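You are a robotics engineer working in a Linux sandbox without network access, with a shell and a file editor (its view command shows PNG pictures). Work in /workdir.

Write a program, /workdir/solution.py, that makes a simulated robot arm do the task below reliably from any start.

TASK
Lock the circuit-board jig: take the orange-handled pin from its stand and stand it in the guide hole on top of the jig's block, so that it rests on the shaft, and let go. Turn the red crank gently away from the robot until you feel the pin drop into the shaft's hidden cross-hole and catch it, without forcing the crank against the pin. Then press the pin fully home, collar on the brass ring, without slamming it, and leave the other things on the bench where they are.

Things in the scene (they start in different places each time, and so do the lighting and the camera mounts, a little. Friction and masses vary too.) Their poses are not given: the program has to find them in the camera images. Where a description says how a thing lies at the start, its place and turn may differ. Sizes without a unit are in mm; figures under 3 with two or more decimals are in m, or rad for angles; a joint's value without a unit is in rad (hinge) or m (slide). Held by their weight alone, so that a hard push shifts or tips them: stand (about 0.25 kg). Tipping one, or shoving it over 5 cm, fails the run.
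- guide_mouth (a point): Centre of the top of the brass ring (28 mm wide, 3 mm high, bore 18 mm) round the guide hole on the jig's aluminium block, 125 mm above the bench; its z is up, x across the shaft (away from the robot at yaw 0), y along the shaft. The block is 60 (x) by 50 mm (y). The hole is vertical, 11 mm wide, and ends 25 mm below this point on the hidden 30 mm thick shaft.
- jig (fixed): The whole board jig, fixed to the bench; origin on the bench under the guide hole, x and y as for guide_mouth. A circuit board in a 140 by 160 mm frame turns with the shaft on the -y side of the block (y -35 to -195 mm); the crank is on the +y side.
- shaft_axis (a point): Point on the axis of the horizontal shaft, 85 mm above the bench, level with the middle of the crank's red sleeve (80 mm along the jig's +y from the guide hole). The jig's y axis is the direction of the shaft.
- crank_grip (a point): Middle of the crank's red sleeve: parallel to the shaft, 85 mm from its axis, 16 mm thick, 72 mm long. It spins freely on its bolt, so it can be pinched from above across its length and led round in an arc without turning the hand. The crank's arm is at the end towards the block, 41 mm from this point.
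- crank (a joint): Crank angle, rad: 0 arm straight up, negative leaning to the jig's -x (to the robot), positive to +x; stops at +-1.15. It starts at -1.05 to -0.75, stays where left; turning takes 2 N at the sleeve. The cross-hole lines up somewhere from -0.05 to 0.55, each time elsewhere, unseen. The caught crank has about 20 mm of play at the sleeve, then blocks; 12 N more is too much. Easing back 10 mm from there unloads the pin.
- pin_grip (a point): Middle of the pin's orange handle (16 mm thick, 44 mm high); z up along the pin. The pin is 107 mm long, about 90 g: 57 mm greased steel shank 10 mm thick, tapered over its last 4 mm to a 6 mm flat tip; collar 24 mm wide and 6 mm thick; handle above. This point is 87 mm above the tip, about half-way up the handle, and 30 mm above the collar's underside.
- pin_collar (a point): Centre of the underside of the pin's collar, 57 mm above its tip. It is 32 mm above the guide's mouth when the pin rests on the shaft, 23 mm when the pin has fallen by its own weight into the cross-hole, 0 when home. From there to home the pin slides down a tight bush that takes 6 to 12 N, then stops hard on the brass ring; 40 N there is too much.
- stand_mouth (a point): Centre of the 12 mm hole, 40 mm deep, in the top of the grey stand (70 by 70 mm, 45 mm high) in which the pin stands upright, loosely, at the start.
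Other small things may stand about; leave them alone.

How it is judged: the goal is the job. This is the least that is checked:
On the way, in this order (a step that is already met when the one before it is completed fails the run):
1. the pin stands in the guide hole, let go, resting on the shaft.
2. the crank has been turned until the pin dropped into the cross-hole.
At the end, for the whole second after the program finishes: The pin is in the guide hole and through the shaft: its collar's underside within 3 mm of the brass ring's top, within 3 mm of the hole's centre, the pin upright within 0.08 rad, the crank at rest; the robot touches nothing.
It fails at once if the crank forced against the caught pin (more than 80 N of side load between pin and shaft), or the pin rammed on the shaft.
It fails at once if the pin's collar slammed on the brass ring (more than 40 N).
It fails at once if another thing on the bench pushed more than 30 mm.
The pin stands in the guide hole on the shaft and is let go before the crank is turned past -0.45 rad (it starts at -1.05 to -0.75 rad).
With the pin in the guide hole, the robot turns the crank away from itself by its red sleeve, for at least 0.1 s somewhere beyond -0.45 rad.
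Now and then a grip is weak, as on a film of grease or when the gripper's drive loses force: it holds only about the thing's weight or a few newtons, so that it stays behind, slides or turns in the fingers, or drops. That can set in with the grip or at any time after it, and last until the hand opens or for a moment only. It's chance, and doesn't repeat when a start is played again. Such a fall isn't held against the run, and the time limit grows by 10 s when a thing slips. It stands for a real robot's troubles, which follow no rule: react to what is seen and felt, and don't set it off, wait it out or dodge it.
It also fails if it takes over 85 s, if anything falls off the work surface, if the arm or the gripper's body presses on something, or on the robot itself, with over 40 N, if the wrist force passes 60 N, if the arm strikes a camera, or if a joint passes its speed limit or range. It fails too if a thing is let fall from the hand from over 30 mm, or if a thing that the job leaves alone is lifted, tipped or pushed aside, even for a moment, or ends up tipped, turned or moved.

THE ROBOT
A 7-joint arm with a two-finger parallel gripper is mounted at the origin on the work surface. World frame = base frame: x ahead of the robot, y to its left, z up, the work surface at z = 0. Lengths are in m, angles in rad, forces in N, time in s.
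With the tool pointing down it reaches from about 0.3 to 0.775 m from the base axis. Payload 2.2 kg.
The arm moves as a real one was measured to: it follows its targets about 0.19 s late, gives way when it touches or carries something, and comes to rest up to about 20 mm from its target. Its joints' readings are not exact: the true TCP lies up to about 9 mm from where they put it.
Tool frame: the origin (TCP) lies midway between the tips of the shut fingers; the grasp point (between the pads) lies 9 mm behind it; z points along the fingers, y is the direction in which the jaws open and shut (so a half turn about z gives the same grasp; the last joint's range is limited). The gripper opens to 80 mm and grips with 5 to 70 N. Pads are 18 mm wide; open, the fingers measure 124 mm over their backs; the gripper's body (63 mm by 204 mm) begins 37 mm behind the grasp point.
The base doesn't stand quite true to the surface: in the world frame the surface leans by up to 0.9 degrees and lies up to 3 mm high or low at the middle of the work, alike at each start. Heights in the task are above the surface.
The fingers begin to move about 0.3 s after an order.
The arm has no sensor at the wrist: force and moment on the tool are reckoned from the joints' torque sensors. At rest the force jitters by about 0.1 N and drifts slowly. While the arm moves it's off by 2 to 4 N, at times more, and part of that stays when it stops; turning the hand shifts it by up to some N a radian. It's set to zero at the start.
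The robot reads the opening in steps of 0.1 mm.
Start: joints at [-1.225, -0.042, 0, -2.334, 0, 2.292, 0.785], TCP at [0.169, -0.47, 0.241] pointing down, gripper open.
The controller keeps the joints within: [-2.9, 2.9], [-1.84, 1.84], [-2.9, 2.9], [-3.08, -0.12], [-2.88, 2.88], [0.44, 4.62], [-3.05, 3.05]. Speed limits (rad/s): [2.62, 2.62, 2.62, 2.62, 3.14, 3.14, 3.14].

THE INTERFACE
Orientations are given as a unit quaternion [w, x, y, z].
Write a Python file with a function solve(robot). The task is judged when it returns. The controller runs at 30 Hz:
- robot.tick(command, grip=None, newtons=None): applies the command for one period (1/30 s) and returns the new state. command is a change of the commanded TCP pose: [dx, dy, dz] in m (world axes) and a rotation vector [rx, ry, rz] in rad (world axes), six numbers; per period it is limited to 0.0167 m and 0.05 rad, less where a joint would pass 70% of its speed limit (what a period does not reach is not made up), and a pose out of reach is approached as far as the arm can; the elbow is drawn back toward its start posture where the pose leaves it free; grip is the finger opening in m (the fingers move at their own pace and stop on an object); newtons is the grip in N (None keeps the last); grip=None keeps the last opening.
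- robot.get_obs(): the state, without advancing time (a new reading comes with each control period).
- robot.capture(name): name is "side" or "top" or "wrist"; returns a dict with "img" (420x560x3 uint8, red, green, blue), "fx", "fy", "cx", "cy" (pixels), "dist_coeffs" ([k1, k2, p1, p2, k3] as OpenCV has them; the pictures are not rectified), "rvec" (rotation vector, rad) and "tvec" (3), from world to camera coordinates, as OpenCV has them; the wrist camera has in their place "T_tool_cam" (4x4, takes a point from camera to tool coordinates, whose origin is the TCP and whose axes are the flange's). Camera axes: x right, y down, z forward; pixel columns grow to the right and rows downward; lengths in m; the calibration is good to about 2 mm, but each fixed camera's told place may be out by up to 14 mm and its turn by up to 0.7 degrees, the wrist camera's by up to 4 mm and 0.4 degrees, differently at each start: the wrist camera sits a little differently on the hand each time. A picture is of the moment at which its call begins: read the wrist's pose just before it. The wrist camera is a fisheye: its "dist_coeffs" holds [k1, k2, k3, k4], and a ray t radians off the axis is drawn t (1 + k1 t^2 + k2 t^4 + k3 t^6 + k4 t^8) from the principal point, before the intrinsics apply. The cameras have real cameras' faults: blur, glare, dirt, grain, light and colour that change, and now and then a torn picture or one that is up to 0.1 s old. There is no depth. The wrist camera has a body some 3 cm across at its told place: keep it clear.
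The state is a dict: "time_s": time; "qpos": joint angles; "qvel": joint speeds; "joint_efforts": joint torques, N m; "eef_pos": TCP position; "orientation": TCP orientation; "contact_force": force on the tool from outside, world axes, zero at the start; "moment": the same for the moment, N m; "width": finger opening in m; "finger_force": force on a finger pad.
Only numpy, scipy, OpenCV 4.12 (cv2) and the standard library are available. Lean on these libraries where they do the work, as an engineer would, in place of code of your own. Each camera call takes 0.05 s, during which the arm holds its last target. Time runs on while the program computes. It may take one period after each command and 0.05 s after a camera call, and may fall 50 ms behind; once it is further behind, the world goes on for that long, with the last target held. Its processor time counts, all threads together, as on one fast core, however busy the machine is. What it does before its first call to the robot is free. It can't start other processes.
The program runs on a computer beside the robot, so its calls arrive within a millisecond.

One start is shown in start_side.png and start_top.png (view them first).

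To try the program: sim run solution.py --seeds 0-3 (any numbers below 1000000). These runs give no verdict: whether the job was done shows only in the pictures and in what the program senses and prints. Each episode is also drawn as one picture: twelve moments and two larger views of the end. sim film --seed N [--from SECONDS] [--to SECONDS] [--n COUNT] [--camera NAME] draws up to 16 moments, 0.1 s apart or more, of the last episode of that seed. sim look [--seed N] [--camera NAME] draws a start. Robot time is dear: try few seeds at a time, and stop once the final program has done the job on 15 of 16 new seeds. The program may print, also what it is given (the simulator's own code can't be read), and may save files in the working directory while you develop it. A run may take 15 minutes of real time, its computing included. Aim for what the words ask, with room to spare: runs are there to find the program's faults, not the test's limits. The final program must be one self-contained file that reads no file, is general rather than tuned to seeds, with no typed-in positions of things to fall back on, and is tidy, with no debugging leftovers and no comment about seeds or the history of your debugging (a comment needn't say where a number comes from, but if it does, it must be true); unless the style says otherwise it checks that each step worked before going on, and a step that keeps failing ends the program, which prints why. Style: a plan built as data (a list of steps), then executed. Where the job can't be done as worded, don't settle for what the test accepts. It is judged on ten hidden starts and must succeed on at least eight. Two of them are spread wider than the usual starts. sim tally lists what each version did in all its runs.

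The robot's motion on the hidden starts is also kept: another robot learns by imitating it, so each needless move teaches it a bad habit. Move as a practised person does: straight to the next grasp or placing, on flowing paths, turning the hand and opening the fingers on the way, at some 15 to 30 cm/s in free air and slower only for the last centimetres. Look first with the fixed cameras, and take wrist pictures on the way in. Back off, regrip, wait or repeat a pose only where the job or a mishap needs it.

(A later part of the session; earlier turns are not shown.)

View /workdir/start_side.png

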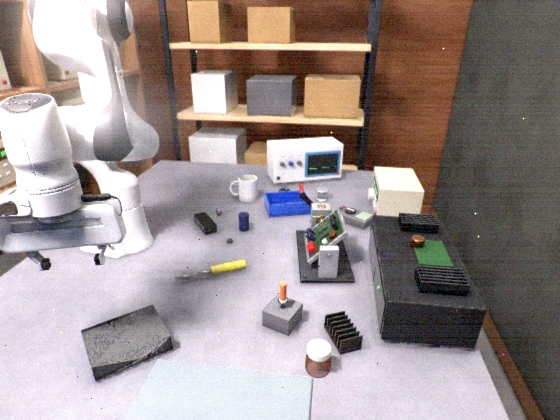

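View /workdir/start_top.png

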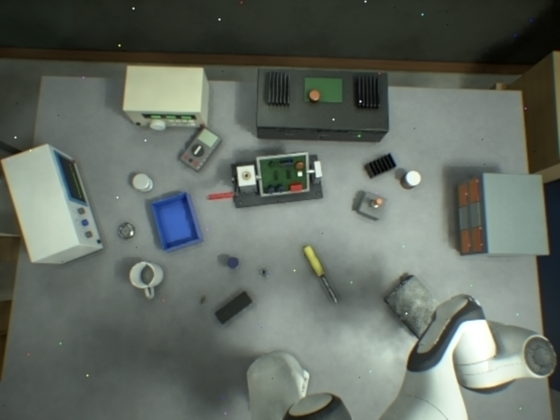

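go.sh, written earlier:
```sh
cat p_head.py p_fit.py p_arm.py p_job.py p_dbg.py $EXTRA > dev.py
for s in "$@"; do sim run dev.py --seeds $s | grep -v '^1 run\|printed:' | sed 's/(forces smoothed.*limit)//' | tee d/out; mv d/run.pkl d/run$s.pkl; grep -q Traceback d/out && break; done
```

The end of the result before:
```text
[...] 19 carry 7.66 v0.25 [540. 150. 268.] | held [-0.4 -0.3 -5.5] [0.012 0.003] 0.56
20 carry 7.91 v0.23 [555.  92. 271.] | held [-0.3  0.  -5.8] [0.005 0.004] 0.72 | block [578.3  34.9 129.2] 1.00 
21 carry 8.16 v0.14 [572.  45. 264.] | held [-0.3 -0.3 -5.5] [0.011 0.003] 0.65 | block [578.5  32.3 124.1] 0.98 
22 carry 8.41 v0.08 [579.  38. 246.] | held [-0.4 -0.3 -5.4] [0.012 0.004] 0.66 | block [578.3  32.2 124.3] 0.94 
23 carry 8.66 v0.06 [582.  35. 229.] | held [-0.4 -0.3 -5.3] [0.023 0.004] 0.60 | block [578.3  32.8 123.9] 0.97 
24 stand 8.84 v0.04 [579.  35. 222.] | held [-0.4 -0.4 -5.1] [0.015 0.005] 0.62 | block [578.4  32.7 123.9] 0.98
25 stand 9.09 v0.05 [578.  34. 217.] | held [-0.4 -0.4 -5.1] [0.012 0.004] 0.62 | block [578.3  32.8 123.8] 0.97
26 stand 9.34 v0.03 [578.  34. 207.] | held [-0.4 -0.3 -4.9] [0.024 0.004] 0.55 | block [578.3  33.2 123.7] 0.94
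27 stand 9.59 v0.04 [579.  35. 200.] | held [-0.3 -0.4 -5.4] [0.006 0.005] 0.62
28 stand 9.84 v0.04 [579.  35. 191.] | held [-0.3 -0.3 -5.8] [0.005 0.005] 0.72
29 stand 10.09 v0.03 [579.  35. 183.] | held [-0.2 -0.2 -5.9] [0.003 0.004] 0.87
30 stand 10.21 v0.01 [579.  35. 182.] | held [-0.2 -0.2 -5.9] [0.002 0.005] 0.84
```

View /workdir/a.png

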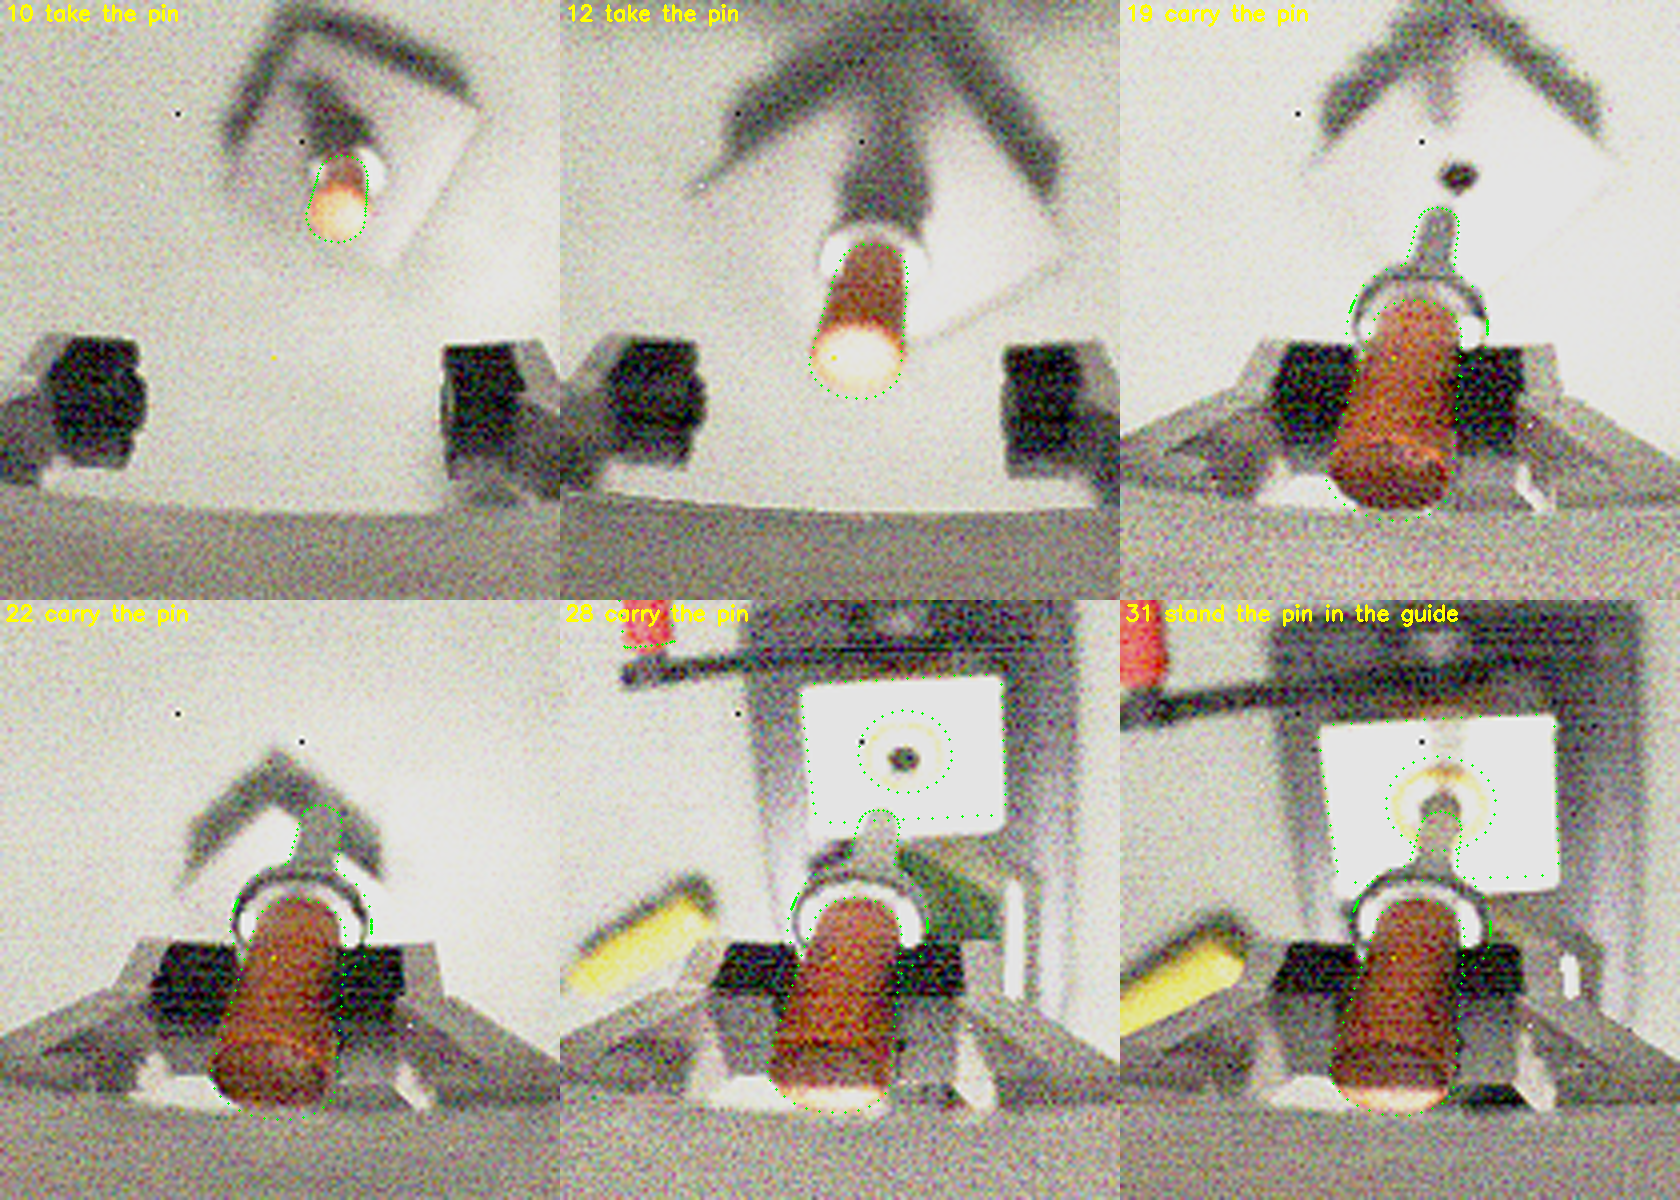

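```bash
cd /workdir; python3 - <<'E'
s=open('p_fit.py').read()
a=s.index("def fit_pose");b=s.index("def coarse_match")
s=s[:a]+'''def fit_pose(view, model, centre, R, sd, hidden, reaches=(0.004, 0.002, 0.0012)):
    """Move a model onto the picture's edges. Returns its pose and the share of edges found.

    `sd` says how far it may be expected to shift along and turn about each of its own axes.
    Blur and glare make outlines swell or shrink, so each has its swelling fitted too.
    """
    count = len(model(view.eye, centre, R))
    prior = np.diag(0.001 / np.r_[sd, [SWELL_SD] * count]) @ block_diag(R.T, R.T, np.eye(count))
    moved, share = np.zeros(6 + count), 0.0
    for reach in reaches:
        rows = []
        for which, (feature, points, normals) in zip(np.eye(count), model(view.eye, centre, R)):
            gap, contrast = find_edges(view, feature, points + (moved[6:] @ which) * normals, normals, reach)
            trust = np.clip(contrast / (np.percentile(contrast, 70) + 1e-6), 0, 1) * (contrast > 0.04)
            slopes = np.c_[normals, np.cross(points - centre, normals), np.tile(which, (len(gap), 1))]
            seen = ~hidden(view, points)
            rows.append((slopes[seen], gap[seen], trust[seen]))
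        A, gap, trust = joined(rows)
        if len(gap) < 15:
            return centre, R, 0.0
        step = np.zeros_like(moved)
        for scale in np.geomspace(reach, 0.0006, 5):
            w = trust / np.hypot(1, (gap - A @ step) / scale)
            step = np.linalg.lstsq(np.r_[A * w[:, None], prior], np.r_[gap * w, -prior @ moved], rcond=None)[0]
        centre, R = centre + step[:3], Rotation.from_rotvec(step[3:6]).as_matrix() @ R
        moved += step
        pixel = np.linalg.norm(centre - view.eye) / view.K[0, 0]
        share = np.mean((abs(gap - A @ step) < 1.3 * pixel) & (trust > 0.2))
    return centre, R, share


'''+s[b:]
open('p_fit.py','w').write(s)
s=open('p_head.py').read().replace("UPRIGHT_SD =","SWELL_SD = 0.0006\nUPRIGHT_SD =");open('p_head.py','w').write(s)
s=open('p_job.py').read()
s=s.replace('''[1, 0, 1]))] * 2
''','''[1, 0, 1]))]
        self.sight_held(arm.look(), -1.0 if self.fallen else STAND_Z)
        self.first_hold = self.holds[-1][0] * [1, 0, 1]
        self.holds = [(self.first_hold, unit(axis @ arm.R * [1, 0, 1]))] * 2
''')
s=s.replace('''        self.holds = [(self.first_hold, unit(axis @ arm.R * [1, 0, 1]))]
''','''        axis = unit(axis @ arm.R * [1, 0, 1])
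        self.holds = [(self.first_hold, axis)]
''').replace("(self.first_hold, unit(axis @ arm.R * [1, 0, 1]))] * 2","(self.first_hold, axis)] * 2")
open('p_job.py','w').write(s)
E
bash go.sh; cat > rp2.py <<'E'
import os;os.environ['OMP_NUM_THREADS']=os.environ['OPENBLAS_NUM_THREADS']='1'
exec(open('dev.py').read().replace('print("mount"','("mount"'))
import pickle,sys,types,multiprocessing as mp
np.set_printoptions(suppress=True,linewidth=200,precision=1)
def one(a):
    global SWELL_SD
    s,SWELL_SD=a
    L,S,j=pickle.load(open(f'd/run{s}.pkl','rb'))
    job=Job(types.SimpleNamespace(get_obs=lambda:L[0][3]));m=find_mount_error([x[2] for x in S[:4]],.0805)
    g=[f[1] for x in S for f in x[4] if f[0]=='handle_edges'][1]
    job.jig=Jig(np.r_[j['mouth'][:2]+.008,.125],j['yaw']+.02,-.9);job.mouth=Track(job.jig.mouth);job.pin=Track(np.r_[g[:2]+.008,.092]);sh=[];hs=[]
    for n,o,c,sp,_ in S[4:]:
        R=Rotation.from_quat(o['orientation'],scalar_first=True).as_matrix();p=o['eef_pos']
        v=View(c,(R,p),m,sp);job.arm.width=o['width'];SHOTS.append((n,o,c,sp,[]))
        if n=='take the pin':
            if o['width']>.02: job.sight_pin(v);hs+=[f[3] for f in SHOTS[-1][-1]]
        elif n[:4] in('carr','stan'):
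            if not job.holds:
                job.grasp=lambda n:True;job.arm.pos,job.arm.R,job.arm.look=p,R,lambda:v;job.grasp_pin(job.pin.point,UP);a0=job.holds[0][1]
            if n[0]=='c' or job.tip(R,p)[2]>job.jig.mouth[2]: job.sight_held(v,STAND_Z if n[0]=='c' else .125);sh.append(SHOTS[-1][-1][-1][3]);job.sight_block(v)
            last=R,p
    R,p=last;g,a=job.hold()
    return np.r_[s,(job.tip(R,p)-job.jig.mouth+.025*UP)@R*1e3,(p+R@(g-GRIP_H*a0)-job.jig.mouth)@R[:,0]*1e3,a[0]*1e3,np.median(sh)*100,min(hs)*100,m*1e3]
for sw in map(float,sys.argv[1].split(',')):
    A=np.array(mp.Pool(4).map(one,[(s,sw) for s in map(int,sys.argv[2:])]));print(sw);print(A);print('mean',A.mean(0),'\nsd  ',A.std(0))
E
python3 rp2.py 0.00001,0.0003,0.0008 3 5 6 9 12 14 15 18 21 22 102 132 143 177
```

```text
1e-05
[[  3.    0.2   0.1  -1.5   1.9  17.9  71.6  53.8  -0.6  -0.7   1.5]
 [  5.   -0.6   0.2   0.3   0.5  13.4  54.2  73.1  -3.2  -1.5  -1.8]
 [  6.    0.8   0.   -0.1   1.3   8.9  79.5  84.6  -0.2  -1.8   2.9]
 [  9.    0.2   0.3  -2.3   0.3  -0.7  63.9  94.2  -0.   -2.    0.1]
 [ 12.   -0.2   0.2   0.2   1.5  13.7  70.5  76.9  -2.   -0.2   2.2]
 [ 14.    0.2   1.1   2.9   0.5  -3.7  79.4  76.9   0.9  -1.4   0.2]
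 [ 15.   -0.5   0.2   0.9  -0.    1.1  82.6  80.8  -2.3   3.2   1.8]
 [ 18.   -0.4   0.7   0.7   1.2  18.3  75.1  94.2   2.   -0.9   2.3]
 [ 21.    0.2   0.7  -2.1   0.9  10.5  65.6  86.5  -1.5  -0.2   0.2]
 [ 22.    0.    0.7  -1.3   0.3   3.8  71.6  84.6   1.7  -0.6  -2. ]
 [102.    0.5   0.8  -1.6   1.9  15.3  74.   21.2  -1.6   0.3  -4.5]
 [132.   -0.4   0.5  -0.1   1.1  11.6  66.1  65.4  -0.8  -1.8   1.9]
 [143.   -0.9   0.4  -3.6   2.1  34.9  62.6  71.2  -0.4  -1.   -3.3]
 [177.   -0.2   0.6  -1.4   1.2   9.7  52.6  69.2  -1.6  -1.   -1.5]]
mean [48.5 -0.1  0.5 -0.6  1.1 11.  69.2 73.8 -0.7 -0.7  0. ] 
sd   [58.9  0.5  0.3  1.6  0.6  9.3  8.7 18.1  1.4  1.2  2.2]
0.0003
[[  3.    0.2   0.1  -2.1   1.9  17.9  77.3  53.8  -0.4  -0.7   0.8]
 [  5.   -0.3   0.4  -0.8   0.7  11.5  54.2  76.9  -3.   -1.5  -2.5]
 [  6.    1.    0.1  -1.    1.3   6.   78.8  88.5   0.   -1.8   2.3]
 [  9.    0.8   0.4  -3.3   0.7  -3.3  63.8  90.4   0.2  -2.   -0.2]
 [ 12.    0.1   0.3  -0.2   1.5  10.2  70.1  76.9  -1.6  -0.2   1.7]
 [ 14.    0.2   1.2   2.5   0.4  -5.4  82.2  78.8   1.7  -1.3  -0.2]
 [ 15.   -0.3   0.3   0.4   0.3   2.4  84.9  82.7  -1.7   3.2   1.5]
 [ 18.   -0.3   0.8   0.    1.1  16.2  77.7  96.2   2.2  -0.8   1.6]
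 [ 21.    0.3   0.7  -2.6   0.8   7.7  69.   86.5  -1.1  -0.3  -0.3]
 [ 22.    0.4   0.8  -1.9   0.4   0.2  71.4  84.6   1.8  -0.8  -2.5]
 [102.    0.7   0.8  -1.7   1.9  12.5  75.   26.9  -1.5   0.3  -4.6]
 [132.    0.1   0.6  -0.8   1.2   6.5  71.6  65.4  -0.5  -1.7   1.1]
 [143.   -0.5   0.4  -3.2   2.1  29.8  62.5  65.4   0.5  -0.9  -3.8]
 [177.    0.5   0.8  -2.8   1.5   5.3  50.5  80.8  -1.6  -1.1  -1.6]]
mean [48.5  0.2  0.6 -1.3  1.1  8.4 70.7 75.3 -0.3 -0.7 -0.5] 
sd   [58.9  0.4  0.3  1.5  0.6  8.8  9.7 17.2  1.5  1.3  2.1]
0.0008
[[  3.    0.9  -0.2  -2.6   2.2  13.5  71.7  53.8  -0.3  -0.7   0.6]
 [  5.    0.6   0.2  -2.3   1.    5.1  53.6  76.9  -2.8  -1.4  -2.9]
 [  6.    1.6   0.2  -2.5   1.7   4.3  77.5  88.5   0.2  -1.7   1.6]
 [  9.    2.    0.4  -4.4   1.  -13.6  67.3  94.2   0.2  -2.1  -0.3]
 [ 12.    0.3   0.4  -0.9   1.4   7.2  68.2  75.   -1.6  -0.2   1.6]
 [ 14.    0.5   1.2   1.5   0.6  -5.1  81.1  78.8   1.8  -1.4  -0.3]
 [ 15.   -0.1   0.5  -0.7   0.5   2.3  82.   82.7  -0.9   3.3   1.2]
 [ 18.   -0.2   0.9  -0.6   1.2  15.1  75.3  96.2   2.3  -0.8   1.3]
 [ 21.    1.1   0.8  -3.7   1.    1.3  68.1  86.5  -1.1  -0.3  -0.4]
 [ 22.    0.9   1.   -2.8   0.8  -1.4  74.1  90.4   1.9  -0.8  -2.6]
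 [102.    1.3   0.9  -2.6   2.3  10.5  77.8  36.5  -1.5   0.3  -4.6]
 [132.    1.6   0.9  -2.4   1.6  -6.4  75.7  65.4  -0.3  -1.7   0.2]
 [143.    1.1   0.8  -3.7   2.5  16.   61.5  65.4   0.7  -0.9  -3.9]
 [177.    1.8   1.   -4.9   1.5  -9.7  60.2  82.7  -1.6  -1.2  -1.6]]
mean [48.5  0.9  0.6 -2.3  1.4  2.8 71.  76.6 -0.2 -0.7 -0.7] 
sd   [58.9  0.7  0.4  1.6  0.6  8.9  8.  16.   1.5  1.3  2. ]
```

```bash
cd /workdir; sed -i 's/SWELL_SD = 0.0006/SWELL_SD = 0.0003/' p_head.py; python3 sh.py 102 7 9 11; cat > build.sh <<'E'
cat p_head.py p_fit.py p_arm.py p_job.py | grep -v '#DBG$' > solution.py
E
bash build.sh; sed -n '/^class Track/,$p' solution.py | head -420
```

View /workdir/a.png

```text
class Track:
    """A still point, triangulated from wrist sightings; near, recent, unblurred ones count most."""

    def __init__(self, guess, error=0.036):
        self.point, self.height, self.error = guess, guess[2], error
        self.sightings = []

    def doubt(self):
        """How far from the present estimate to search."""
        return self.error if len(self.sightings) < 3 else 0.016

    def add(self, view, point):
        self.sightings = self.sightings[-19:] + [(view.eye, point, view.speed)]
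        eyes, points, speeds = map(np.array, zip(*self.sightings))
        rays, ranges = unit(points - eyes), np.linalg.norm(points - eyes, axis=1)
        across_sd = 0.002 * ranges + 0.01 * speeds + 0.005 * np.linalg.norm(eyes - view.eye, axis=1)
        along_sd = 0.025 * ranges * np.sqrt(len(rays)) + across_sd

        def misses(p):
            along = np.sum((p - points) * rays, axis=1)
            across = (p - points - along[:, None] * rays) / across_sd[:, None]
            return np.r_[across.ravel(), along / along_sd, (p[2] - self.height) / 0.004]

        self.point = least_squares(misses, np.median(points[-5:], axis=0), loss="cauchy",
                                   f_scale=1.5, x_scale=0.001, max_nfev=8).x


# ---------------------------------------------------------------- the arm

def hand_pose(yaw, lean=0.0):
    """Tool orientation: the camera's side faces `yaw`, and the fingers lean that way from straight down."""
    return Rotation.from_euler("ZXY", [yaw, np.pi, lean]).as_matrix()


def turn_between(R_from, R_to):
    return Rotation.from_matrix(R_to @ R_from.T).as_rotvec()


def limited(v, size):
    return v * min(1, size / max(np.linalg.norm(v), 1e-12))


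class Arm:
    """Leads the TCP, trimming out what friction and load keep it from its aim."""

    LAG, INERTIA = 0.20, 0.018        # the response asked of the arm: INERTIA x'' + LAG x' + x = aim
    KP, KI, KD = 0.7, 4.5, 0.10       # gains on how far it is from that response
    FREE, LEVEL, HELD = np.eye(3), np.diag([1.0, 1.0, 0.0]), np.zeros((3, 3))

    def __init__(self, robot):
        self.robot = robot
        self.past = []
        self.read(robot.get_obs())
        self.aim, self.yaw = self.pos, np.arctan2(self.R[1, 0], self.R[0, 0])
        self.lean = 0.0
        self.sent, self.sent_R, self.sent_time = self.pos, self.R, self.time
        self.due, self.due_rate = np.r_[self.aim, self.yaw, self.lean], np.zeros(5)
        self.trim, self.miss = np.zeros(6), np.zeros(6)
        self.opening, self.newtons = None, None
        self.mount_error = np.zeros(3)

    def read(self, state):
        self.time, self.pos = state["time_s"], np.array(state["eef_pos"])
        self.R = Rotation.from_quat(state["orientation"], scalar_first=True).as_matrix()
        self.width, self.squeeze = state["width"], state["finger_force"]
        self.past = self.past[-11:] + [(self.time, self.pos, np.array(state["contact_force"]))]

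    def force(self, periods=3):
        return np.mean([force for _, _, force in self.past[-periods:]], axis=0)

    def velocity(self):
        time, pos, _ = self.past[-4:][0]
        return (self.pos - pos) / max(self.time - time, DT)

    def elapsed(self):
        return np.clip(self.time - self.sent_time, DT, 3 * DT)

    def fingers(self, opening, newtons=None):
        self.opening, self.newtons = opening, newtons

    def step(self, aim=None, trimmed=FREE):
        """One period. The position is trimmed only in the directions `trimmed` projects onto."""
        dt = self.elapsed()
        self.aim = self.aim if aim is None else aim
        miss = np.r_[limited(self.due[:3] - self.pos, 0.012),
                     limited(turn_between(self.R, hand_pose(*self.due[3:])), 0.03)]
        active = block_diag(trimmed, np.eye(3) * trimmed.max())
        self.trim += self.KI * dt * active @ miss
        self.trim = np.r_[limited(self.trim[:3], 0.035), limited(self.trim[3:], 0.3)]
        extra = self.trim + active @ (self.KP * miss + self.KD * (miss - self.miss) / dt)
        self.miss = miss
        shift = limited(self.aim + extra[:3] - self.sent, 0.016)
        want_R = Rotation.from_rotvec(extra[3:]).as_matrix() @ hand_pose(self.yaw, self.lean)
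        turn = limited(turn_between(self.sent_R, want_R), 0.049)
        self.sent, self.sent_R = self.sent + shift, Rotation.from_rotvec(turn).as_matrix() @ self.sent_R
        self.sent_time = self.time
        self.follow(self.robot.tick(np.r_[shift, turn], self.opening, self.newtons))

    def follow(self, state):
        """Take in a reading, and advance the pose that the arm should have by now."""
        span = min(state["time_s"] - self.time, 0.6)
        for _ in range(8):
            pull = np.r_[self.aim, self.yaw, self.lean] - self.due - self.LAG * self.due_rate
            self.due_rate += pull / self.INERTIA * span / 8
            self.due += self.due_rate * span / 8
        self.read(state)

    def relax(self, directions=FREE):
        """Stop pushing: aim at where the TCP is, in the given directions."""
        self.aim = self.aim + directions @ (self.pos - self.aim)
        self.due[:3], self.due_rate[:3] = self.aim, 0
        self.miss[:3] = self.aim - self.pos

    def wait(self, seconds, until=lambda: False, trimmed=HELD):
        end = self.time + seconds
        while self.time < end and not until():
            self.step(trimmed=trimmed)
        return until()

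    def look(self):
        self.follow(self.robot.get_obs())
        shot = self.robot.capture("wrist")
        speed = np.linalg.norm(self.velocity()) + 0.07 * abs(self.due_rate[3])
        view = View(shot, (self.R, self.pos), self.mount_error, speed)
        self.follow(self.robot.get_obs())
        return view

    def move_to(self, goal, rest=None):
        self.glide(lambda: [goal], end_speed=0.04, rest=rest)

    def glide(self, way, yaw=None, lean=None, start_speed=0.2, end_speed=0.03, watch=None,
              turn_span=(0, 0.8), rest=None):
        """Follow a smooth curve guided by the points `way()`, which may shift as `watch` sees more.

        `watch` is called a few times a second. The hand turns over the share `turn_span` of the way.
        A move that starts in contact needs `rest`, the force reading in free air, to tell a bump from it.
        """
        first = np.array([self.yaw, self.lean])
        turn = np.array([self.yaw if yaw is None else yaw, self.lean if lean is None else lean]) - first
        guides = np.array([self.aim, *way()])
        degree = min(2, len(guides) - 1)
        knots = np.r_[[0] * degree, np.linspace(0, 1, len(guides) - degree + 1), [1] * degree]
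        blend = BSpline(knots, np.eye(len(guides)), degree)
        u = np.linspace(0, 1, 200) ** 1.5
        chords = np.diff(blend(u) @ guides, axis=0)
        ds = np.linalg.norm(chords, axis=1) + 1e-7
        s = np.r_[0, np.cumsum(ds)]
        done = s[1:] - ds / 2
        ramp = np.interp(done / s[-1], np.interp([0, 0.2, 0.8, 1], [0, 1], turn_span), [0, 1, 1, 0])
        turned = np.r_[0, np.cumsum(ramp * ds)] / np.sum(ramp * ds)
        bend = np.linalg.norm(np.gradient(unit(chords), axis=0), axis=1) / ds
        pace = np.minimum(np.sqrt(0.8 / (bend + 1e-6)), 1.3 * ds / (np.linalg.norm(turn) * np.diff(turned) + 1e-9))
        pace = np.min([ndimage.uniform_filter1d(pace.clip(max=0.28), 13), np.sqrt(1.8 * done),
                       start_speed + 1.8 * done, end_speed + 2.5 * (s[-1] - done)], axis=0)
        times = np.r_[0, np.cumsum(ds / pace)]
        rest = self.force(12) if rest is None else rest
        clock, next_look = 0.0, self.time + 0.1
        while clock < times[-1]:
            clock += min(self.elapsed(), 2 * DT)
            guides[1:] += 0.2 * (np.array(way()) - guides[1:])
            self.yaw, self.lean = first + np.interp(clock, times, turned) * turn
            self.step(blend(np.interp(clock, times, u)) @ guides)
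            rest = rest + 0.05 * (self.force() - rest)       # the reading drifts as the arm moves
            heading = unit(self.aim - self.pos)
            if (rest - self.force()) @ heading > BUMP_N:
                self.relax()
                self.trim[:3] = 0
                self.aim = self.pos - 0.012 * heading
                self.wait(0.4)
                raise StepFailed("the hand met something on its way")
            if watch and self.time >= next_look:
                watch()
                next_look = self.time + 0.19


# ---------------------------------------------------------------- the job

def hand_clearance(jig, grasp, R):
    """Least distance from the open hand and its camera to the jig's outer parts."""
    out = np.array([np.sin(jig.crank), 0, np.cos(jig.crank)])
    edge = 0.07 * np.array([out[2], 0, -out[0]])
    shaft, y = (AXIS_Z - MOUTH_Z) * UP, np.array([0, 1.0, 0])
    bars = [(shaft + CRANK_R * out + 0.035 * y, shaft + CRANK_R * out + 0.120 * y),
            (shaft + edge - 0.035 * y, shaft + edge - 0.195 * y),
            (shaft + edge - 0.195 * y, shaft - edge - 0.195 * y),
            (shaft - edge - 0.035 * y, shaft - edge - 0.195 * y),
            (shaft + 0.05 * y, shaft - 0.22 * y),
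            ([-0.03, 0.02, -0.01], [0.03, 0.02, -0.01])]
    points = (jig.world(np.concatenate([np.linspace(a, b, 12) for a, b in bars])) - grasp) @ R
    boxes = [([0, 0, -0.087], [0.032, 0.102, 0.050]),                    # body
             ([0, 0, -0.014], [0.011, OPENING / 2 + 0.022, 0.023]),      # fingers
             ([0.067, 0.013, -0.082], [0.016, 0.016, 0.016])]            # camera
    return min(np.linalg.norm(np.maximum(abs(points - centre) - half, 0), axis=1).min()
               for centre, half in boxes) - SLEEVE_R


def pin_in_world(grip, axis, R, p):
    """The pose of a pin given in the frame of a tool at (R, p)."""
    across = unit(np.cross([0, 1, 0], axis))
    return p + R @ grip, R @ np.column_stack([across, np.cross(axis, across), axis])


def behind_pin(eye, points, grip, R):
    return np.any([in_line_with(eye, points, grip, R, radius + 0.002, low - 0.004, high)
                   for radius, low, high in (SHANK, COLLAR, HANDLE)], axis=0)


class Job:
    """What is known of the scene, and the steps that the plan is made of."""

    def __init__(self, robot):
        self.robot, self.arm = robot, Arm(robot)
        self.jig = self.mouth = self.pin = None
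        self.other_places = []                     # where else the fixed cameras saw something like the pin
        self.finger_shots, self.yaws, self.sleeves = [], [], []
        self.holds = []                            # recent (grip point, pin axis) in the tool frame
        self.first_hold = self.last_held_at = None
        self.fallen = None                         # pose of the pin, if it has fallen on the bench
        self.nudges = [0.0, 0.0025, -0.0025, 0.0]  # offsets along the camera's line of sight, one per try
        self.drag = []                             # recent forces that turning the crank took
        self.crank_aim = self.give = 0.0
        self.free_force = np.zeros(3)              # the force reading just before the last grasp
        self.pin_top = None                        # height at which the dropped pin was first touched

    # ---- seeing

    def behind_hand(self, view, points):
        R, p = view.tool
        eye, local = (view.eye - p) @ R, (points - p) @ R
        rays = (local - eye) / np.maximum(local[:, 2:] - eye[2], 1e-3)
        hidden = eye[0] + rays[:, 0] * (-0.046 - eye[2]) < 0.0185          # the body's lower edge
        for z in (-0.017, -0.009, -0.001):
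            x, y, _ = (eye + rays * (z - eye[2])).T
            from_pad = abs(y) - self.arm.width / 2
            hidden |= (local[:, 2] > z) & (abs(x) < 0.0105) & (from_pad > 0.0005) & (from_pad < 0.025)
        return hidden

    def behind_hand_or_pin(self, view, points):
        hidden = self.behind_hand(view, points)
        if self.holds:
            hidden |= behind_pin(view.eye, points, *pin_in_world(*self.hold(), *view.tool))
        return hidden

    def sight(self, view, model, guess, R, reach, sd=UPRIGHT_SD):
        """The pose of a thing near a guess, or None if the picture does not show it well."""
        if unit(guess - view.eye) @ view.R[:, 2] < 0.65 or np.linalg.norm(guess - view.eye) > 0.36:
            return None
        if np.mean([self.behind_hand(view, part[1]).mean() for part in model(view.eye, guess, R)]) > 0.3:
            return None
        start = guess + coarse_match(view, model, guess, R, level_shifts(reach), self.behind_hand_or_pin)
        if np.linalg.norm(start - guess) > 0.015:
            start = start + coarse_match(view, model, start, R, level_shifts(0.02), self.behind_hand_or_pin)
        point, R, share = fit_pose(view, model, start, R, sd, self.behind_hand_or_pin)
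        return (point, R) if share > 0.55 and abs(point[2] - guess[2]) < 0.02 else None

    def sight_fingers(self):
        """Gather pictures of the wide open fingers against changing ground, then narrow them."""
        self.finger_shots.append(self.arm.look().shot)
        if len(self.finger_shots) == 4:
            self.arm.mount_error = find_mount_error(self.finger_shots, self.arm.width)
            self.arm.fingers(OPENING)

    def sight_pin(self, view):
        seen = self.sight(view, handle_edges, self.pin.point, np.eye(3), self.pin.doubt())
        if seen:
            self.pin.add(view, seen[0])

    def sight_block(self, view):
        jig = self.jig
        seen = self.sight(view, block_edges, jig.mouth, about_z(jig.yaw), self.mouth.doubt())
        if seen:
            self.mouth.add(view, seen[0])
            self.yaws.append(np.arctan2(seen[1][1, 0], seen[1][0, 0]))
            jig.mouth, jig.yaw = self.mouth.point, np.median(self.yaws[-12:])

    def sight_sleeve(self, view):
        """Put the sleeve where its arc best meets the sight lines; those from straight above count most."""
        jig = self.jig
        seen = self.yaws and self.sight(view, sleeve_edges, jig.sleeve(jig.crank), about_z(jig.yaw), 0.02)
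        if not seen:
            return
        self.sleeves = self.sleeves[-9:] + [(view.eye, seen[0], view.speed)]
        arc = np.arange(-1.06, 1.1, 0.004)
        cost = np.zeros_like(arc)
        for eye, point, speed in self.sleeves:
            ray, miss = unit(point - eye), jig.sleeve(arc) - point
            across = unit(np.cross(ray, about_z(jig.yaw)[:, 1]))
            cost += np.log1p((miss @ across / (0.001 + 0.015 * speed)) ** 2 + (miss @ ray / 0.015) ** 2)
        jig.crank = arc[np.argmin(cost)]

    def hold(self):
        """The held pin's grip point and axis in the tool frame."""
        grip, axis = np.median(self.holds[-9:], axis=0)
        return grip, unit(axis)

    def tip(self, R, p):
        grip, axis = self.hold()
        return p + R @ (grip - GRIP_H * axis)

    def upright_lean(self):
        """The hand's lean that makes the held pin upright."""
        axis = self.hold()[1]
        return np.arctan2(axis[0], -axis[2])

    def sight_held(self, view, sunk_below=0.0):
        """Follow the pin in the fingers; returns how far it has slid out since it was gripped."""
        if self.arm.width < 0.010:
            raise StepFailed("the pin slipped out of the fingers", "find the pin again")

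        def hidden(view, points):
            return self.behind_hand(view, points) | (points[:, 2] < sunk_below + 0.004)

        R, p = view.tool
        self.last_held_at = p
        grip, pin_R = pin_in_world(self.first_hold, self.hold()[1], R, p)
        slides = np.outer(np.arange(-0.028, 0.018, 0.001), pin_R[:, 2])
        start = grip + coarse_match(view, handle_edges, grip, pin_R, slides, hidden)
        point, pin_R, share = fit_pose(view, pin_edges, start, pin_R, [0.0003, 0.001, 0.005, 0.005, 0.02, FIXED],
                                       hidden, (0.003, 0.002, 0.0012))
        if share > 0.45:
            self.holds.append(((point - p) @ R, pin_R[:, 2] @ R))
            jumps = [np.linalg.norm(seen - self.hold()[0]) + 0.03 * np.linalg.norm(axis - self.hold()[1])
                     for seen, axis in self.holds[-2:]]
            if min(jumps) > 0.0025 or (jumps[-1] > 0.005 and share > 0.6):
                self.holds = self.holds[-1:]
        grip, axis = self.hold()
        return (self.first_hold - grip) @ axis

    def collar_gap(self):
        """Height of the collar above the ring (NaN if unseen), from the handle's parallax against the block."""
        jig, gaps = self.jig, []
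        home = jig.mouth + (GRIP_H - COLLAR_H) * UP

        def hidden(view, points):
            return self.behind_hand(view, points) | behind_pin(view.eye, points, home, np.eye(3))

        for _ in range(3):
            self.arm.wait(0.06, trimmed=Arm.FREE)
            view = self.arm.look()
            seen = self.sight(view, handle_edges, home, np.eye(3), 0.014)
            mouth, _, share = fit_pose(view, block_edges, jig.mouth, about_z(jig.yaw),
                                       [0.005, 0.005, FIXED, FIXED, FIXED, 0.02], hidden)
            if seen and share > 0.5:
                ray = seen[0] - view.eye
                gaps.append((view.eye - home)[2] + ray[2] * ((mouth - view.eye)[:2] @ ray[:2]) / (ray[:2] @ ray[:2]))
        return np.median(gaps) if gaps else np.nan

    # ---- the fingers

    def grasp(self, newtons):
        """Close on a 16 mm handle; says whether it is held firmly."""
        arm = self.arm
        arm.fingers(0.0, newtons)
        arm.wait(1.5, lambda: arm.width < 0.021, arm.FREE)
        self.free_force = arm.force(8)
        firm = arm.wait(0.6, lambda: arm.squeeze > 0.6 * newtons)
        return firm and 0.012 < arm.width < 0.019

    def grasp_pin(self, grip, axis):
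        arm = self.arm
        if not self.grasp(PIN_GRIP_N):
            self.let_go()
            raise StepFailed("the grip on the pin is not firm")
        self.first_hold, self.last_held_at = (grip - arm.pos) @ arm.R * [1, 0, 1], arm.pos
        axis = unit(axis @ arm.R * [1, 0, 1])
        self.holds = [(self.first_hold, axis)]
        self.sight_held(arm.look(), -1.0 if self.fallen else STAND_Z)
        self.first_hold = self.holds[-1][0] * [1, 0, 1]
        self.holds = [(self.first_hold, axis)] * 2

    def let_go(self):
        arm = self.arm
        arm.fingers(OPENING)
        self.holds = []
        if not arm.wait(2.0, lambda: arm.width > 0.026 and arm.squeeze < 1):
            raise StepFailed("the fingers did not open")

    # ---- the crank

    def crank_in_hand(self):
        """The crank's angle, from where the fingers are; they push it with the near pad."""
        arm = self.arm
        x = self.jig.local(arm.pos - PAD_BACK * arm.R[:, 2])[0] - max(arm.width / 2 - SLEEVE_R, 0)
        return np.arcsin(np.clip(x / CRANK_R, -0.95, 0.95))

    def lead_crank(self, distance):
        """One period along the sleeve's arc, giving way a little to force along the crank's arm."""
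        arm, jig = self.arm, self.jig
        before = jig.sleeve(self.crank_aim, self.give)
        pull = (arm.force() - self.free_force) @ unit(jig.sleeve(jig.crank, 0.01) - jig.sleeve(jig.crank))
        self.give += 0.2 * (np.clip(0.0012 * pull, -0.005, 0.005) - self.give)
        self.crank_aim += distance / CRANK_R
        arm.step(arm.aim + jig.sleeve(self.crank_aim, self.give) - before, arm.HELD)
        jig.crank = self.crank_in_hand()

    def turn_until_blocked(self, way, end):
        """Turn away from the robot (way 1) or back (-1); says whether the crank blocked before `end`."""
        arm, jig = self.arm, self.jig
        began, speed = jig.crank, 0.0
        while way * (end - jig.crank) > 0:
            speed += 0.2 * (np.interp(self.crank_aim, [-0.35, -0.05], [0.07 if way > 0 else 0.028, 0.028]) - speed)
            self.lead_crank(way * speed * DT)
            if not 0.012 < arm.width < 0.022:
                arm.relax()
                self.let_go()
                raise StepFailed("the sleeve slipped in the fingers", "take the crank")
            ahead = way * unit(jig.sleeve(jig.crank + 0.01) - jig.sleeve(jig.crank))
            push = -arm.force() @ ahead
            if abs(jig.crank - began) > 0.1:
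                self.drag = self.drag[-45:] + [push]
            rise = push - np.median(self.drag[:-10]) if len(self.drag) > 20 and jig.crank > -0.25 else 0.0
            slowed = arm.velocity() @ ahead < 0.8 * speed
            if (rise > (CATCH_N if slowed else CATCH_N + 2.5) or push + self.free_force @ ahead > CRANK_LIMIT_N
                    or abs(self.crank_aim - jig.crank) > 0.45):
                return True
        return False

    # ---- the steps

    def survey(self):
```

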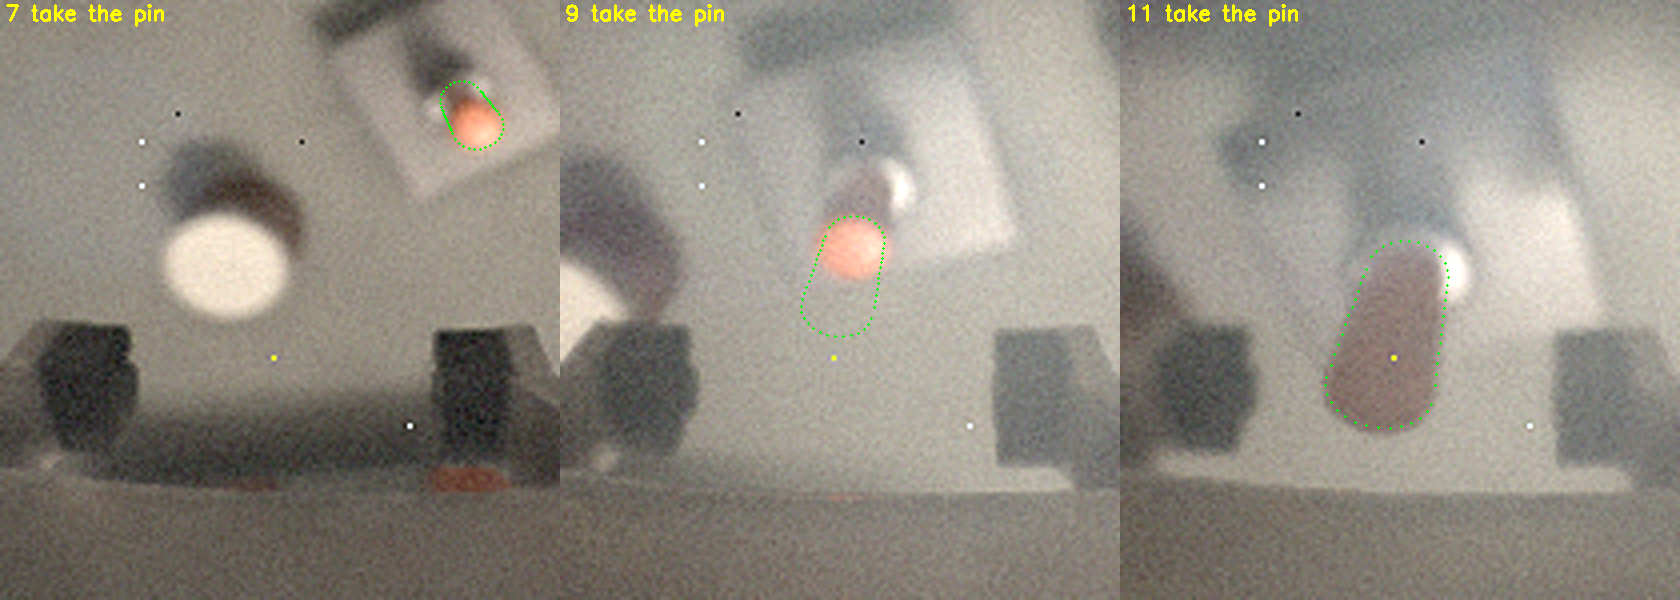

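```bash
cd /workdir; python3 - <<'E'
s=open('p_fit.py').read()
s=s.replace("[(warmth, *cyl","[(ruddiness, *cyl").replace('''def sameness''','''def ruddiness(img):
    return FEAT


def sameness''')
open('p_fit.tmpl','w').write(s)
E
sed -i 's/min(hs)\*100,m\*1e3/min(hs)*100,np.mean(hs)*100,g[[0,2]]*1e3/; s/print(A);/print(A[-4:]);/' rp2.py
for f in 'warmth(img)' '1.5*(img[...,0]-img[...,1])/(np.percentile(img[...,0],75)+10)' '1.5*(img[...,0]-img[...,1])/(img[...,0]+25)' '3*(img[...,0]-img[...,1])/(img[...,0]+np.median(img[...,0])+20)' '.4*np.tanh(10*(img[...,0]-img[...,1])/(img[...,0]+np.median(img[...,0])+20))'; do echo "$f"; sed "s#FEAT#$f#" p_fit.tmpl > p_fit.py; bash go.sh; python3 rp2.py 0.0003 3 5 6 9 12 14 15 18 21 22 102 132 143 177; done
```

```text
warmth(img)
0.0003
[[102.    0.7   0.8  -1.7   1.9  12.5  75.   26.9  53.8  -0.  -15.3]
 [132.    0.1   0.6  -0.8   1.2   6.5  71.6  65.4  88.5  -0.3  -6. ]
 [143.   -0.5   0.4  -3.2   2.1  29.8  62.5  65.4  87.9   0.2  -7.4]
 [177.    0.5   0.8  -2.8   1.5   5.3  50.5  80.8  95.    0.8  -9.5]]
mean [48.5  0.2  0.6 -1.3  1.1  8.4 70.7 75.3 90.4  0.2 -9.8] 
sd   [58.9  0.4  0.3  1.5  0.6  8.8  9.7 17.2 10.6  0.4  2.1]
1.5*(img[...,0]-img[...,1])/(np.percentile(img[...,0],75)+10)
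0.0003
[[102.    0.7   0.8  -1.3   1.5   8.2  75.9  44.7  66.5  -0.4 -14.9]
 [132.    0.2   0.6  -1.1   1.3   7.1  70.8  65.4  90.1  -0.1  -6.2]
 [143.   -0.3   0.3  -3.6   2.3  29.5  58.9  65.4  83.4   0.5  -7.9]
 [177.    0.7   0.8  -3.3   1.7   6.3  52.5  73.1  94.5   1.   -9.9]]
mean [ 48.5   0.4   0.6  -1.5   1.2   8.   69.7  74.8  90.4   0.3 -10. ] 
sd   [58.9  0.4  0.3  1.5  0.6  8.5  8.7 13.   7.6  0.5  1.9]
1.5*(img[...,0]-img[...,1])/(img[...,0]+25)
0.0003
[[102.    1.2   0.9  -2.2   2.    9.1  73.4  61.5  76.7   0.1 -15.8]
 [132.    0.4   0.7  -1.4   1.6   7.8  67.   73.1  92.1   0.2  -6.6]
 [143.   -0.2   0.5  -3.7   2.4  30.2  58.3  57.7  76.6   0.6  -8. ]
 [177.    0.4   0.7  -2.6   1.5   7.4  50.7  65.4  91.6   0.8  -9.3]]
mean [ 48.5   0.4   0.5  -1.7   1.5  10.1  68.3  74.1  89.6   0.6 -10.2] 
sd   [58.9  0.4  0.3  1.6  0.6  8.2  9.  11.3  6.1  0.4  2.1]
3*(img[...,0]-img[...,1])/(img[...,0]+np.median(img[...,0])+20)
0.0003
[[102.    1.1   0.9  -2.3   2.   10.   74.7  57.7  75.3   0.2 -15.9]
 [132.    0.3   0.7  -1.3   1.5   7.5  68.8  65.4  91.3   0.1  -6.5]
 [143.   -0.3   0.4  -3.7   2.4  30.1  60.6  61.5  79.    0.5  -7.9]
 [177.    0.4   0.6  -2.6   1.4   5.9  53.5  63.5  93.3   0.7  -9.2]]
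mean [ 48.5   0.4   0.6  -1.6   1.4   9.3  69.4  73.4  90.3   0.5 -10.1] 
sd   [58.9  0.4  0.3  1.6  0.6  8.3  8.1 11.5  6.2  0.4  2.1]
.4*np.tanh(10*(img[...,0]-img[...,1])/(img[...,0]+np.median(img[...,0])+20))
0.0003
[[102.    1.2   1.   -2.8   2.5  14.7  75.   75.   84.4   0.6 -16.4]
 [132.    0.7   0.7  -2.3   2.6  15.7  65.   59.6  91.8   1.2  -7.4]
 [143.   -0.5   0.3  -3.4   2.5  34.4  60.2  67.3  82.2   0.7  -7.6]
 [177.    0.3   0.5  -2.6   2.1  15.2  53.9  61.5  91.8   1.4  -9.3]]
mean [ 48.5   0.6   0.6  -2.2   2.2  16.3  69.7  75.5  90.7   1.3 -10.7] 
sd   [58.9  0.5  0.3  1.4  0.5  7.8  9.1 12.5  4.7  0.5  2.2]
```

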